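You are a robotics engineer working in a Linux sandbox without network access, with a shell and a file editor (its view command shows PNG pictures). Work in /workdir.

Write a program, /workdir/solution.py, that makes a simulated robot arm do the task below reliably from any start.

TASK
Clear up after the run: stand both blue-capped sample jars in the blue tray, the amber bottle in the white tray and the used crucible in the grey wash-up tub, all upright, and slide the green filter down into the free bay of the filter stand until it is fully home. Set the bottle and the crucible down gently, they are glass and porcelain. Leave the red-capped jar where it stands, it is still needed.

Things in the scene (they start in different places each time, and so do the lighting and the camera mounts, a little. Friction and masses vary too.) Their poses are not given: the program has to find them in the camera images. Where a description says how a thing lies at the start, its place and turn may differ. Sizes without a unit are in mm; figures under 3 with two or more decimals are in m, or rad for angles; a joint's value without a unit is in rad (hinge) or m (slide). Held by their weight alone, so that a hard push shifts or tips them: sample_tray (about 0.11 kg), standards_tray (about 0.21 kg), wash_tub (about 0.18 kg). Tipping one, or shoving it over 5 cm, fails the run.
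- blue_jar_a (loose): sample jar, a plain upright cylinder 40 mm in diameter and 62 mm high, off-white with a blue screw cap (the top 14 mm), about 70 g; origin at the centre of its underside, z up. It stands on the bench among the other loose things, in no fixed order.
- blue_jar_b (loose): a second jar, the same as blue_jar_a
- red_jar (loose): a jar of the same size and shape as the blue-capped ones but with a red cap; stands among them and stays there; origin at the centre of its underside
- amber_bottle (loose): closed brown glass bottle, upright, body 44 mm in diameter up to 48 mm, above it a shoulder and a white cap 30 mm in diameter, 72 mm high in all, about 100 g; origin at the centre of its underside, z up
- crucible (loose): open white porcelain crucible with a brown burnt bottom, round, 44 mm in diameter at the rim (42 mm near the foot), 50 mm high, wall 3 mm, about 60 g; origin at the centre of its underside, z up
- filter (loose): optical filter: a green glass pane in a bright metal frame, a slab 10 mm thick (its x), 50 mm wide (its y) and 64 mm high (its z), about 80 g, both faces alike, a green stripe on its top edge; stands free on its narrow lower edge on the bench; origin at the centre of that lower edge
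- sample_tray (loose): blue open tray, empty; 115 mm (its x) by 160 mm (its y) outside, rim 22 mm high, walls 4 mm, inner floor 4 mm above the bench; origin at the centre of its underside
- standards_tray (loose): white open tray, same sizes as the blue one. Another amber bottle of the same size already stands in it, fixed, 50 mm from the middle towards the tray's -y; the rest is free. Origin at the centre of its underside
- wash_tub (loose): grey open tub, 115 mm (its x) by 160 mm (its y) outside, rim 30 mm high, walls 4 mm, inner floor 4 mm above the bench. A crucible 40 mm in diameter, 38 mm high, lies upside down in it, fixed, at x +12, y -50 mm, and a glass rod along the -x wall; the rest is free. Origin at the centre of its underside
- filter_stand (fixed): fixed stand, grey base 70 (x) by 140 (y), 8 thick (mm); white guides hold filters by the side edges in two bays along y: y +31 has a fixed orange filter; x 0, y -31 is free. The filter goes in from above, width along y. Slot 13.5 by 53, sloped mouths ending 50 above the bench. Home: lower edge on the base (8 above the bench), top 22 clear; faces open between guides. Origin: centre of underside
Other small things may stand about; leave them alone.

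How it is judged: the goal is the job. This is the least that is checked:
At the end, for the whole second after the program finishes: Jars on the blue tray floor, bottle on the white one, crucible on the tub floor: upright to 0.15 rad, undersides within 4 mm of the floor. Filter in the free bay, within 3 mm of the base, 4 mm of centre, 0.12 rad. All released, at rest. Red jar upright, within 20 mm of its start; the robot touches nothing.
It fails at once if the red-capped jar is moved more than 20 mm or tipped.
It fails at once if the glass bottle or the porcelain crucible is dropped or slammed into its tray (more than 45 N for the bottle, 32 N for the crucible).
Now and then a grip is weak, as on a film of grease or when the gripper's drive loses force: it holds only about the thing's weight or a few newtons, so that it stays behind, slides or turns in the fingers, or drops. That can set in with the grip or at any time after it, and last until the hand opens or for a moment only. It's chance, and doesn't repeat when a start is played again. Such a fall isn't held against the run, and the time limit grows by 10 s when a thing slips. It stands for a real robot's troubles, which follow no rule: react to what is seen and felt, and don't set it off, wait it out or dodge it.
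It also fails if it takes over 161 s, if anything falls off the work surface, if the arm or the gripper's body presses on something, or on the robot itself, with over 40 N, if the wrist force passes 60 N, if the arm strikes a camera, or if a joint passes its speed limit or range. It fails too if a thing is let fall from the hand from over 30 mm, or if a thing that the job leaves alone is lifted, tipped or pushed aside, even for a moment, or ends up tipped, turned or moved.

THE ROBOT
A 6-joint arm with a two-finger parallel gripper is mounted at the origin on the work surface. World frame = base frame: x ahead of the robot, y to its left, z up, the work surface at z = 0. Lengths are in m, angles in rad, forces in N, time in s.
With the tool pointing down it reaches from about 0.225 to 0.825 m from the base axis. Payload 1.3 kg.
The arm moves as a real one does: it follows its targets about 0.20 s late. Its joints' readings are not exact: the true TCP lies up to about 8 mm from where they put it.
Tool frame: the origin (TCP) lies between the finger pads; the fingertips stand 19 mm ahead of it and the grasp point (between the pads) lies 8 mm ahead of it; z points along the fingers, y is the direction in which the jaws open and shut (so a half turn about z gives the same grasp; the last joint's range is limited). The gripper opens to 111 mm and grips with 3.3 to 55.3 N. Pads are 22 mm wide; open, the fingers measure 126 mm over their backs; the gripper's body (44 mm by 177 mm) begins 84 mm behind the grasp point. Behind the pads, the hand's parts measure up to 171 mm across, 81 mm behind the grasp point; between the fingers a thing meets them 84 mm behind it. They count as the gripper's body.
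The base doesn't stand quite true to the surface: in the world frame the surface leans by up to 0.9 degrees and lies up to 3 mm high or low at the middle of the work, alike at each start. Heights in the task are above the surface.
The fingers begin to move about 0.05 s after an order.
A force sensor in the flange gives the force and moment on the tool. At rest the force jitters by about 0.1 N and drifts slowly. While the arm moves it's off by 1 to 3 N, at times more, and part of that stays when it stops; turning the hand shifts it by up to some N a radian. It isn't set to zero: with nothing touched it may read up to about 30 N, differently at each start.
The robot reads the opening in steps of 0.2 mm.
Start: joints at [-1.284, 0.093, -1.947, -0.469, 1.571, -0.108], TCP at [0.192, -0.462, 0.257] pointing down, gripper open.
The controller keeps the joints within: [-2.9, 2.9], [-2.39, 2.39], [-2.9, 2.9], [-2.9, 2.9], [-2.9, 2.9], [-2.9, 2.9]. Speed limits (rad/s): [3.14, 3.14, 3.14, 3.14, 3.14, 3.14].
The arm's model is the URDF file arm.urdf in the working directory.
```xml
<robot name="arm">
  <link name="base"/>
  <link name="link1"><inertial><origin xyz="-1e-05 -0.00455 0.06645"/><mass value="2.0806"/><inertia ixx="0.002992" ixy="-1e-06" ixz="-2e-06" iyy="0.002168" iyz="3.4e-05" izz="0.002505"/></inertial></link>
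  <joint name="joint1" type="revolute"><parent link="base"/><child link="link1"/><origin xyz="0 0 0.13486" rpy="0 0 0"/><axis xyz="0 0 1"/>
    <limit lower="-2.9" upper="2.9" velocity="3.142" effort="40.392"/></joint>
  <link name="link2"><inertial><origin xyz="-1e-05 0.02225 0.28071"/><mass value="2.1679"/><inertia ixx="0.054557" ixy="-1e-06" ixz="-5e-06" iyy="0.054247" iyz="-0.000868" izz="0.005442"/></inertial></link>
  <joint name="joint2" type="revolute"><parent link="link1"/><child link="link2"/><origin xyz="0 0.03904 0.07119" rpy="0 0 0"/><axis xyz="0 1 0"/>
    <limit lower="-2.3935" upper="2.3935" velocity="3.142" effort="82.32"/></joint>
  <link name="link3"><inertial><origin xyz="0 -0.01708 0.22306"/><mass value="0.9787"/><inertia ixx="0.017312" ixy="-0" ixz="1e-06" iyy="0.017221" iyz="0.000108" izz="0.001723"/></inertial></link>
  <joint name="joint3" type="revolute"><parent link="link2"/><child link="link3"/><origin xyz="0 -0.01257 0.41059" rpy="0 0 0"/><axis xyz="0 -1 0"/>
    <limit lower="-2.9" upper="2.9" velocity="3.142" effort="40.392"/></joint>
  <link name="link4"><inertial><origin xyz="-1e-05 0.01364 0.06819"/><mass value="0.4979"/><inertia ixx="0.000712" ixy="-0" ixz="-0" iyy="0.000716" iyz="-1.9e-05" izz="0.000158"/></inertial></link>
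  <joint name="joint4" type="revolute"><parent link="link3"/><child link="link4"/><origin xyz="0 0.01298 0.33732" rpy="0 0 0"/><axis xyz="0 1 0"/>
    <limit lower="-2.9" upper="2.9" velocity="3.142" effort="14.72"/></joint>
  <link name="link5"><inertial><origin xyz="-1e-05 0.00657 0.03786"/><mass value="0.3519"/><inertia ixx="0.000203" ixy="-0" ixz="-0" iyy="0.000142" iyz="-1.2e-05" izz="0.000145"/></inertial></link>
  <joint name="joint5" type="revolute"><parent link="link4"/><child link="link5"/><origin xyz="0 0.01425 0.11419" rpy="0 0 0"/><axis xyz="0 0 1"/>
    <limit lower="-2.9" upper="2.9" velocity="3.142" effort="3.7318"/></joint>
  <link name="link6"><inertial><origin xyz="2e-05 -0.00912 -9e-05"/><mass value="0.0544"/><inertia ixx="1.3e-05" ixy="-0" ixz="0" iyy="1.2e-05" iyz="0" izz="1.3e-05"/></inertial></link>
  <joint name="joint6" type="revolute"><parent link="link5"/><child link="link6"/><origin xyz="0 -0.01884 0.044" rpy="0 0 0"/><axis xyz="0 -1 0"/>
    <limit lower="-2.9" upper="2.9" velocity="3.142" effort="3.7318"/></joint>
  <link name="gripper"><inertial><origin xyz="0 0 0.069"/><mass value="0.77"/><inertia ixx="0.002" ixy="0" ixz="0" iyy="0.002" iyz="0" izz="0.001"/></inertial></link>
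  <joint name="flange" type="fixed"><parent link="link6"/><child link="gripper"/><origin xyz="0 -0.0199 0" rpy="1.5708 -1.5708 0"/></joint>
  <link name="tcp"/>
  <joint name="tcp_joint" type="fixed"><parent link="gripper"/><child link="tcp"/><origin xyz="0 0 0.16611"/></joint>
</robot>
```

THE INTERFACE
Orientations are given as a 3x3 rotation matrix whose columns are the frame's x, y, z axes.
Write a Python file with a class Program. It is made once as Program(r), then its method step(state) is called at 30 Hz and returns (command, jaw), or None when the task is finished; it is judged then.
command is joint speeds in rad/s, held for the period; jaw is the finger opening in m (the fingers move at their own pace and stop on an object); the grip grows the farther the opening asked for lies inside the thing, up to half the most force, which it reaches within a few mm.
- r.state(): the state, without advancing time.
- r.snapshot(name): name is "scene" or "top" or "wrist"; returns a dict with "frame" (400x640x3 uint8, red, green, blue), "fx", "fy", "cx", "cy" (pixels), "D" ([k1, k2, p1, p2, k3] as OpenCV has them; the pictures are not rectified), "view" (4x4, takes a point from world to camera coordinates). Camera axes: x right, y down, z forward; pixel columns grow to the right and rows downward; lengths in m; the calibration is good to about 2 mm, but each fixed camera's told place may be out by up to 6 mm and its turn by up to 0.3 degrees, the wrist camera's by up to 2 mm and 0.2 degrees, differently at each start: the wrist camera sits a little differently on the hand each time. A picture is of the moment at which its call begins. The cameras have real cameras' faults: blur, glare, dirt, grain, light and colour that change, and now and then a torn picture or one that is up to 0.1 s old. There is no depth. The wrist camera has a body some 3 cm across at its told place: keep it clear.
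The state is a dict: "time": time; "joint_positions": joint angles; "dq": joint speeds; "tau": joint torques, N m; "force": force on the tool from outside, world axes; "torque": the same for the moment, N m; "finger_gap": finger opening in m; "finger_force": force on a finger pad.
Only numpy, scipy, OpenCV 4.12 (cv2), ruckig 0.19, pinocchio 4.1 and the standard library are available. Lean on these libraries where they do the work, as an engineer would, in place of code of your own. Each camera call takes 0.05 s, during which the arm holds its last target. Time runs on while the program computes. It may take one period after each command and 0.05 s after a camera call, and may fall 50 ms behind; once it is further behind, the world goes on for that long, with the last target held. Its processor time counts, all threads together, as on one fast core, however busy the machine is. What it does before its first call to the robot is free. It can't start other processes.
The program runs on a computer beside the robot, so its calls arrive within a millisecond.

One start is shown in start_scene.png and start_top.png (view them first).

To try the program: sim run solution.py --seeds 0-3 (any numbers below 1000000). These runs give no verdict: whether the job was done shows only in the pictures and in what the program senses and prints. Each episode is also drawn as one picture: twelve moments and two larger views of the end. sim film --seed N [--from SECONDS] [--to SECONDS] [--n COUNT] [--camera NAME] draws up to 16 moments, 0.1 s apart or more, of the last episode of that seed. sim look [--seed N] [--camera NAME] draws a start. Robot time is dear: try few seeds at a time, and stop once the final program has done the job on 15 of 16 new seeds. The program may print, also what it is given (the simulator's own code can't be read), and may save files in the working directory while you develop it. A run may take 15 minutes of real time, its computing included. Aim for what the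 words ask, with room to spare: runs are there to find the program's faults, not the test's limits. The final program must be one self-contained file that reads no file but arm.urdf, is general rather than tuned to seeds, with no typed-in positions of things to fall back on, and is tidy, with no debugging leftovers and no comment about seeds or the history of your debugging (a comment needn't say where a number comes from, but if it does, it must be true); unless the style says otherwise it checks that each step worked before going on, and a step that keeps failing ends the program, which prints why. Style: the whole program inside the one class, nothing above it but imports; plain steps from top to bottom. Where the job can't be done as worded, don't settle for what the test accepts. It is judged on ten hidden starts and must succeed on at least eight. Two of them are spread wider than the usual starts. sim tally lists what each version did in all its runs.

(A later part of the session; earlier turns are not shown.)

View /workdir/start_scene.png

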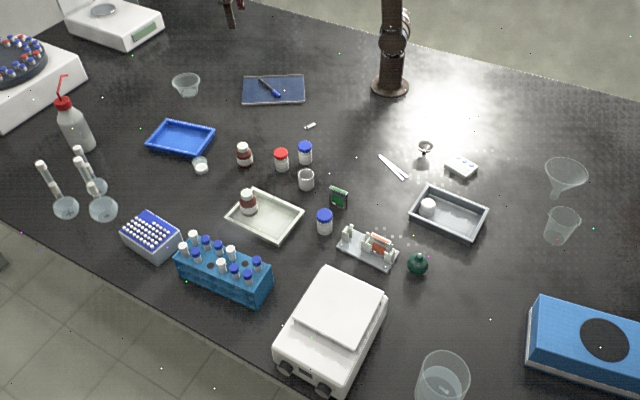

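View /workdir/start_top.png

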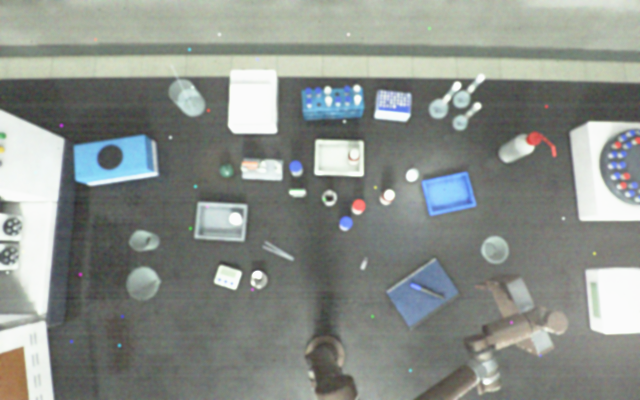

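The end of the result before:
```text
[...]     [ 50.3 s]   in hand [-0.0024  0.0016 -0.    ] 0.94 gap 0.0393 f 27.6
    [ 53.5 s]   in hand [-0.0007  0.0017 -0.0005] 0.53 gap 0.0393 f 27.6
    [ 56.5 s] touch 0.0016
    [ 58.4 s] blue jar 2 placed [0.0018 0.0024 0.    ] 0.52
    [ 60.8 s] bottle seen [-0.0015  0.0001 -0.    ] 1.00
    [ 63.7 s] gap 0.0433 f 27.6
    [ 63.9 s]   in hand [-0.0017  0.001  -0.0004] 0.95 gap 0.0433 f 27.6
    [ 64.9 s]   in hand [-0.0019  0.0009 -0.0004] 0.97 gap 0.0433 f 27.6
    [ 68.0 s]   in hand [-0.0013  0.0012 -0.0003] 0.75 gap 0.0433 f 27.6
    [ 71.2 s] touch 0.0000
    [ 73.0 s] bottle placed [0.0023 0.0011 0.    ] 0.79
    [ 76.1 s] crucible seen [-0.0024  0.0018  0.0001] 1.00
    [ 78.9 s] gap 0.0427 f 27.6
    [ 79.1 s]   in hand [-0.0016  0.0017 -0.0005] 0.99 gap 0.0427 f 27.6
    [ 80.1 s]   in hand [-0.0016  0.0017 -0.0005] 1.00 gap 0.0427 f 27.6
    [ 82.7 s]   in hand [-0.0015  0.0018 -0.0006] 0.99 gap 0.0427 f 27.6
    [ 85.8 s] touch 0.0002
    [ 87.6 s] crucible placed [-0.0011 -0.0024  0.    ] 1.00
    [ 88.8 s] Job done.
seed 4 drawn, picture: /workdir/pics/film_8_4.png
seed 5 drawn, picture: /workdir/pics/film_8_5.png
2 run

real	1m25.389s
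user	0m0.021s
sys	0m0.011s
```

View /workdir/pics/film_8_4.png

```bash
cd /workdir; cat > dev/looks.py <<'E'
import sys,pickle,cv2,numpy as np
looks=pickle.load(open(sys.argv[1],'rb'))[0]
if len(sys.argv)<3: print([(i,l['cam'][0],round(l['t'],1)) for i,l in enumerate(looks)]); sys.exit()
ims=[]
for i in eval(sys.argv[2]):
    l=looks[i]; im=l['image'][:,:,::-1].copy()
    cv2.drawContours(im,cv2.findContours(l['mask'],cv2.RETR_LIST,cv2.CHAIN_APPROX_SIMPLE)[0],-1,(0,255,255),1)
    cv2.putText(im,'%d t=%.1f'%(i,l['t']),(8,20),0,.6,(0,255,0),2); ims.append(im)
while len(ims)%2: ims.append(ims[0]*0)
cv2.imwrite('dev/a.png',np.vstack([np.hstack(ims[i:i+2]) for i in range(0,len(ims),2)]))
E
cat > dev/trace.py <<'E'
import sys,pickle,numpy as np
np.set_printoptions(precision=1,suppress=True,linewidth=200)
log=pickle.load(open(sys.argv[1],'rb'))[1]
for st,tg,jaw,h in [l for l in log if float(sys.argv[2])<=l[0]['time']<=float(sys.argv[3])][::int(sys.argv[4])]:
    print('%.2f'%st['time'],tg[:3]*1000,h[:3,3]*1000,'F',st['force'],'M',st['torque']*100,'gap %.1f %.1f'%(st['finger_gap']*1000,st['finger_force']))
E
ls dev/data; python dev/looks.py dev/data/r000.pkl; python dev/trace.py dev/data/r000.pkl 23 25.6 2;  python dev/trace.py dev/data/r000.pkl 70.6 71.9 1; python dev/looks.py dev/data/r000.pkl [3,6,8,11,13,15,17,18]
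```

View /workdir/dev/a.png

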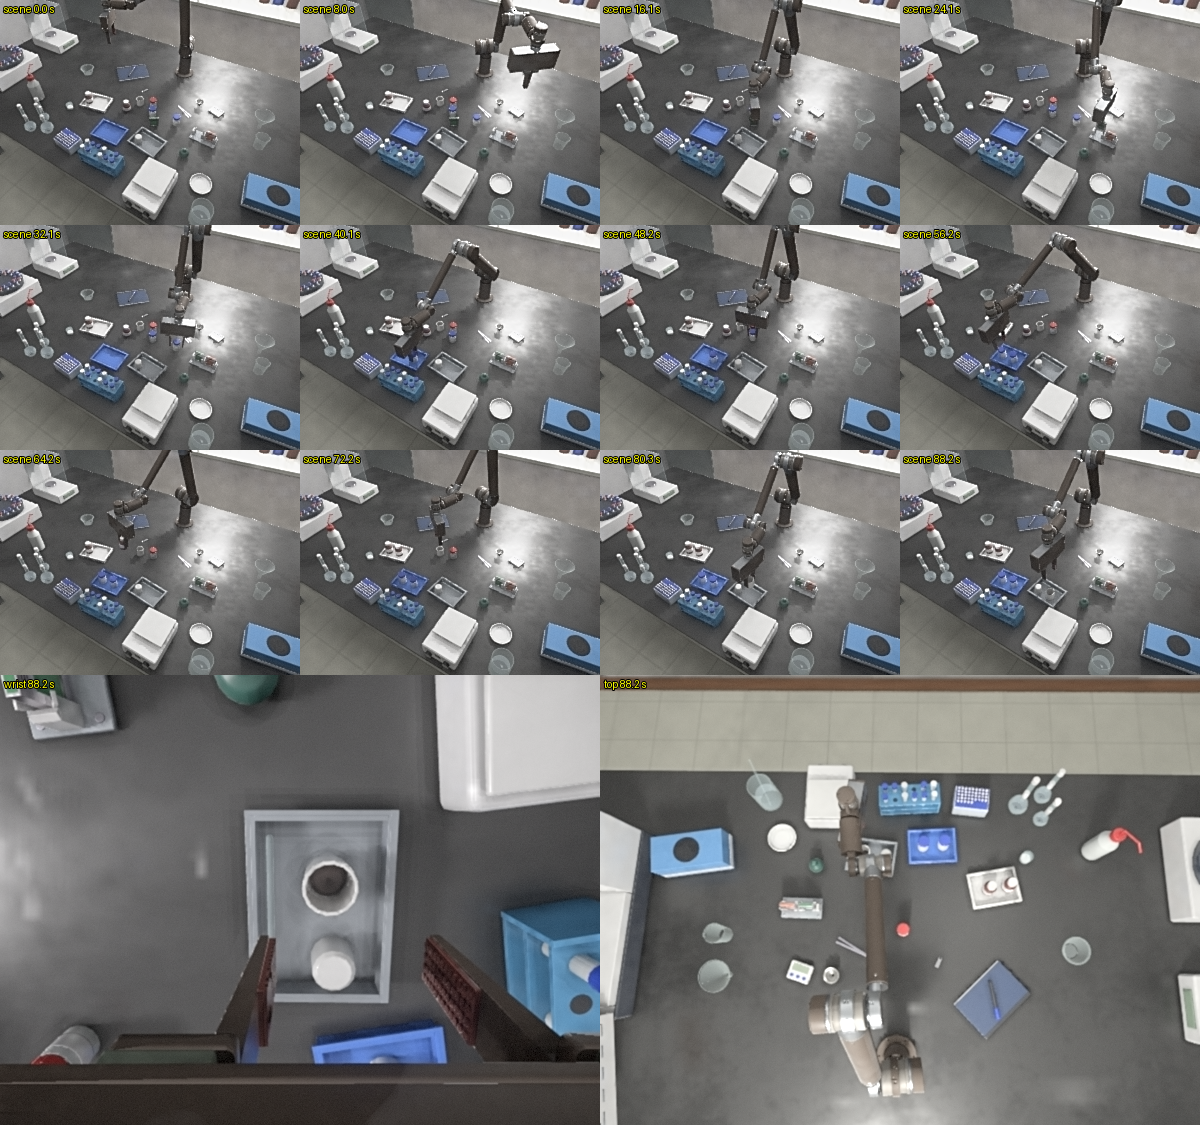

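```text
p0.pkl
p1.pkl
p2.pkl
p3.pkl
r000.pkl
[(0, 't', 0.0), (1, 'w', 2.1), (2, 'w', 3.7), (3, 'w', 5.4), (4, 'w', 7.0), (5, 'w', 8.7), (6, 'w', 14.1), (7, 'w', 16.9), (8, 'w', 17.9), (9, 'w', 22.4), (10, 'w', 22.5), (11, 'w', 23.2), (12, 'w', 23.4), (13, 'w', 27.8), (14, 'w', 29.9), (15, 'w', 33.0), (16, 'w', 34.0), (17, 'w', 37.4), (18, 'w', 42.2), (19, 'w', 44.7), (20, 'w', 47.6), (21, 'w', 48.7), (22, 'w', 52.0), (23, 'w', 56.7), (24, 'w', 58.9), (25, 'w', 61.9), (26, 'w', 62.9), (27, 'w', 65.8), (28, 'w', 70.8), (29, 'w', 72.5), (30, 'w', 75.9), (31, 'w', 76.9), (32, 'w', 80.8), (33, 'w', 85.8)]
23.02 [481.9 311.8 130.5] [483.  310.9 129.5] F [ 0.2  1.7 -2. ] M [ 8.8 -0.6  1.6] gap 9.9 27.6
23.08 [482.  311.8 130.5] [482.8 311.  129.5] F [ 0.   1.4 -1.7] M [ 6.5 -0.5 -0.3] gap 9.9 27.6
23.45 [482.3 311.8 130.5] [482.8 311.  129.5] F [-0.   1.  -1.3] M [ 6.5 -0.8  1.1] gap 9.9 27.6
23.52 [482.3 311.8 130.5] [482.8 311.  129.5] F [ 0.2  1.3 -1.5] M [ 6.3 -0.3  0. ] gap 9.9 27.6
23.58 [482.3 311.8 130.2] [482.8 311.  129.5] F [-0.   1.  -1.3] M [ 7.7 -1.2  0.5] gap 9.9 27.6
23.65 [482.3 311.8 128.5] [482.8 311.  129.5] F [-0.1  1.2 -1.7] M [6.3 0.7 1.2] gap 9.9 27.6
23.72 [482.3 311.8 124.2] [482.8 311.  129.5] F [ 0.1  1.3 -1.5] M [ 6.2 -1.2  1.1] gap 9.9 27.6
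23.78 [482.3 311.8 118.4] [483.2 311.2 129.7] F [ 0.   0.9 -2.2] M [5.9 1.7 1. ] gap 9.9 27.6
23.85 [482.3 311.8 112.6] [484.1 311.7 130.1] F [ 0.1  1.6 -0.9] M [8.5 1.5 1.3] gap 9.9 27.6
23.92 [482.3 311.8 108.1] [484.3 311.8 127. ] F [ 0.   0.6 -2.1] M [ 9.   2.2 -0.7] gap 9.9 27.6
23.98 [482.3 311.8 106.1] [483.6 311.4 121.2] F [-0.5  1.8 -2.4] M [ 9.7  1.8 -1.5] gap 9.9 27.6
24.05 [482.3 311.8 105.8] [483.2 311.3 115.8] F [ 0.6  2.  -2.1] M [7.9 1.5 1.2] gap 9.9 27.6
24.12 [482.3 311.8 105.8] [483.1 311.1 111.5] F [ 0.2  1.1 -2.7] M [6.7 0.1 0.1] gap 9.9 27.6
24.18 [482.3 311.8 105.8] [483.  311.2 108.8] F [ 0.5  2.3 -2. ] M [9.1 0.1 1.8] gap 9.9 27.6
24.25 [482.3 311.8 105.8] [483.2 311.2 107.5] F [ 0.2  1.5 -2.1] M [ 7.8 -0.7  0.4] gap 9.9 27.6
24.32 [482.3 311.8 105.8] [483.3 311.3 106.8] F [-0.2  2.  -1.9] M [10.5  1.7  0.5] gap 9.9 27.6
24.38 [482.3 311.8 105.8] [483.4 311.3 106.4] F [-0.7  2.6 -2.1] M [9.6 2.2 2.9] gap 9.9 27.6
24.45 [482.3 311.8 105.4] [483.3 311.3 106.1] F [-0.5  2.3 -2.3] M [9.3 2.9 0.4] gap 9.9 27.6
24.52 [482.3 311.8 104.6] [483.4 311.3 106. ] F [-0.2  2.3 -2.6] M [8.8 1.3 2.4] gap 9.9 27.6
24.58 [482.3 311.8 103.8] [483.4 311.4 105.8] F [-0.7  2.3 -2.2] M [11.  0. -0.] gap 9.9 27.6
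24.65 [482.3 311.8 103. ] [483.4 311.3 105.3] F [ 0.2  2.4 -2. ] M [ 9.7 -0.2  0.3] gap 9.9 27.6
24.72 [482.3 311.8 102.2] [483.3 311.3 104.6] F [ 0.1  2.  -1.3] M [ 8.9 -0.1  0.1] gap 9.9 27.6
24.78 [482.3 311.8 101.4] [483.3 311.3 103.9] F [ 0.1  1.6 -2.3] M [10.7  1.3  0.1] gap 9.9 27.6
24.85 [482.3 311.8 100.6] [483.3 311.2 103.1] F [ 0.   1.7 -2.1] M [ 7.3 -0.3  0.5] gap 9.9 27.6
24.92 [482.3 311.8  99.8] [483.2 311.3 102.3] F [-0.6  1.8 -3. ] M [7.3 2.4 1.5] gap 9.9 27.6
24.98 [482.3 311.8  99. ] [483.3 311.2 101.5] F [-0.5  1.4 -2.1] M [ 8.7  1.9 -0.2] gap 9.9 27.6
25.05 [482.3 311.8  98.2] [483.2 311.3 100.7] F [-0.1  1.8 -2.4] M [9.7 1.1 2.3] gap 9.9 27.6
25.12 [482.3 311.8  97.4] [483.3 311.2  99.9] F [ 0.4  1.8 -2.5] M [7.7 0.1 0.3] gap 9.9 27.6
25.18 [482.3 311.8  96.6] [483.2 311.3  99.2] F [ 0.3  2.2 -2.4] M [ 9.7 -0.6  2.7] gap 9.9 27.6
25.25 [482.3 311.8  95.8] [483.3 311.2  98.4] F [-0.9  1.7 -2.3] M [ 8.6  1.7 -0. ] gap 9.9 27.6
25.32 [482.3 311.8  95. ] [483.2 311.3  97.6] F [-0.9  1.1 -2.7] M [ 6.3  2.7 -1.2] gap 9.9 27.6
25.38 [482.3 311.8  94.2] [483.2 311.3  96.8] F [-0.6  1.2 -1.8] M [ 7.4  3.1 -0.3] gap 9.9 27.6
25.45 [482.3 311.8  93.4] [483.2 311.3  96. ] F [-0.5  1.6 -2.3] M [ 6.8  1.4 -0.3] gap 9.9 27.6
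25.52 [482.3 311.8  92.6] [483.2 311.3  95.2] F [ 0.1  0.9 -3. ] M [7.  2.9 2.4] gap 9.9 27.6
25.58 [482.3 311.8  91.8] [483.3 311.2  94.4] F [ 0.   2.2 -2. ] M [ 9.7 -0.   2.1] gap 9.9 27.6
70.60 [ 556.7 -307.2  125. ] [ 556.3 -308.3  124.3] F [-6.3 -0.4 -1.6] M [ 0.6 16.9  4.6] gap 66.1 0.0
70.78 [ 556.6 -307.   125. ] [ 556.3 -308.3  124.4] F [-4.9 -0.4 -1.5] M [-0.2 12.7  3.8] gap 66.1 0.0
70.82 [ 556.2 -306.4  125. ] [ 556.3 -308.4  124.4] F [-5.3 -0.3 -1.7] M [-0.  12.9  4.4] gap 66.5 0.0
70.85 [ 555.5 -305.2  125. ] [ 556.3 -308.4  124.5] F [-5.3  0.  -2. ] M [-1.  13.4  4.9] gap 69.4 0.0
70.88 [ 554.4 -303.4  125. ] [ 556.3 -308.4  124.6] F [-5.3 -0.  -2.3] M [ 0.8 13.2  4.2] gap 71.8 0.0
70.92 [ 552.7 -300.6  125. ] [ 556.3 -308.4  124.7] F [-4.6 -0.5 -2.3] M [ 0.8 13.6  4.3] gap 72.9 0.0
70.95 [ 550.5 -297.   125. ] [ 556.3 -308.4  124.9] F [-4.9  0.2 -2. ] M [ 0.5 12.2  3.9] gap 73.4 0.0
70.98 [ 547.8 -292.4  125. ] [ 556.3 -308.4  125.5] F [-4.5  0.1 -1.9] M [-0.7 10.9  2.3] gap 73.8 0.0
71.02 [ 544.5 -287.   125. ] [ 556.4 -308.4  126.5] F [-5.3 -0.1 -2.1] M [-3.6  9.1  5.4] gap 73.8 0.0
71.05 [ 540.7 -280.7  125. ] [ 555.8 -308.1  127.5] F [-5.3 -0.9 -1.8] M [-6.4 11.2  4. ] gap 74.0 0.0
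71.08 [ 536.3 -273.5  125. ] [ 554.4 -307.1  128. ] F [-5.3 -1.7 -1.6] M [-5.6 12.1  4. ] gap 74.0 0.0
71.12 [ 531.4 -265.4  125. ] [ 552.4 -304.8  127.9] F [-4.9 -1.4 -0.3] M [-8.8 13.7  4.8] gap 74.0 0.0
71.15 [ 525.9 -256.4  125. ] [ 550.  -301.3  127.4] F [-5.9 -2.3 -0.3] M [-6.9 13.6  5. ] gap 74.0 0.0
71.18 [ 520.  -246.6  125. ] [ 547.3 -296.8  127. ] F [-5.3 -1.8 -0.5] M [-6.1 13.7  6.1] gap 74.0 0.0
71.22 [ 513.6 -236.   125. ] [ 544.4 -291.8  126.9] F [-4.9 -0.6 -1.4] M [-3.2 11.9  5.8] gap 74.0 0.0
71.25 [ 506.8 -224.9  125. ] [ 541.  -286.1  127. ] F [-4.8 -2.4 -1.5] M [-3.5 10.2  5.2] gap 74.0 0.0
71.28 [ 499.8 -213.4  125. ] [ 537.2 -279.6  127.2] F [-5.4 -3.1 -1.7] M [-7.8 11.7  3.7] gap 74.0 0.0
71.32 [ 492.8 -201.7  125. ] [ 532.9 -272.2  127.4] F [-5.9 -0.7 -1.6] M [-3.7 12.7  3.5] gap 74.0 0.0
71.35 [ 485.7 -190.1  125. ] [ 528.2 -263.8  127.5] F [-5.  -0.5 -1.1] M [-7.4 12.6  5.4] gap 74.0 0.0
71.38 [ 478.7 -178.6  125. ] [ 523.  -254.7  127.6] F [-5.1 -0.8 -0.1] M [-5.4 13.2  3.9] gap 74.0 0.0
71.42 [ 472.  -167.5  125. ] [ 517.5 -244.9  127.7] F [-5.1 -0.  -0.4] M [-4.7 12.8  5.4] gap 74.0 0.0
71.45 [ 465.6 -157.   125. ] [ 511.7 -234.6  127.9] F [-4.8 -0.3 -1.7] M [-4.6 11.9  3.2] gap 74.0 0.0
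71.48 [ 459.7 -147.2  125. ] [ 505.6 -223.8  128. ] F [-3.9 -0.  -1.8] M [-3.2 11.3  5. ] gap 74.0 0.0
71.52 [ 454.3 -138.3  125. ] [ 499.4 -212.9  128.2] F [-4.3 -0.5 -2.9] M [-4.1 10.9  3.8] gap 74.0 0.0
71.55 [ 449.5 -130.3  125. ] [ 493.1 -201.8  128.3] F [-4.2 -0.9 -2.2] M [-2.4 12.5  2.6] gap 74.0 0.0
71.58 [ 445.1 -123.2  125. ] [ 486.8 -190.9  128.4] F [-3.8  1.  -1. ] M [ 1.2 13.8  4.2] gap 74.0 0.0
71.62 [ 441.4 -116.9  125. ] [ 480.7 -180.1  128.5] F [-3.6  0.5 -0.2] M [ 1.1 14.4  2.6] gap 74.0 0.0
71.65 [ 438.1 -111.6  125. ] [ 474.8 -169.7  128.5] F [-3.5 -1.1 -1. ] M [ 0.3 13.   3.2] gap 74.0 0.0
71.68 [ 435.4 -107.1  125. ] [ 469.2 -159.6  128.6] F [-3.7  0.3 -0.9] M [ 2.5 14.9  2. ] gap 74.0 0.0
71.72 [ 433.3 -103.6  125. ] [ 464.1 -149.7  128.6] F [-3.9 -0.8 -1.5] M [-3.5 14.1  3. ] gap 74.0 0.0
71.75 [ 431.6 -100.9  125. ] [ 459.5 -140.2  128.6] F [-5.3 -0.8 -0.4] M [-0.1 17.7  1.6] gap 74.0 0.0
71.78 [430.5 -99.1 125. ] [ 455.5 -130.9  128.6] F [-5.5  0.2 -1. ] M [-0.6 17.3  4. ] gap 74.0 0.0
71.82 [429.9 -98.  125. ] [ 452.3 -121.6  128.6] F [-4.2  2.6 -1.5] M [36.6 -0.3  2.1] gap 74.0 0.0
71.85 [429.6 -97.5 125. ] [ 447.7 -118.3  128.6] F [-5.3 -1.2 -0.2] M [-2.4 15.8  3.7] gap 74.0 0.0
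71.88 [429.4 -97.3 125. ] [ 443.9 -114.9  128.6] F [-6.5 -1.1 -1.5] M [-8.4 18.3  2.1] gap 74.0 0.0
```

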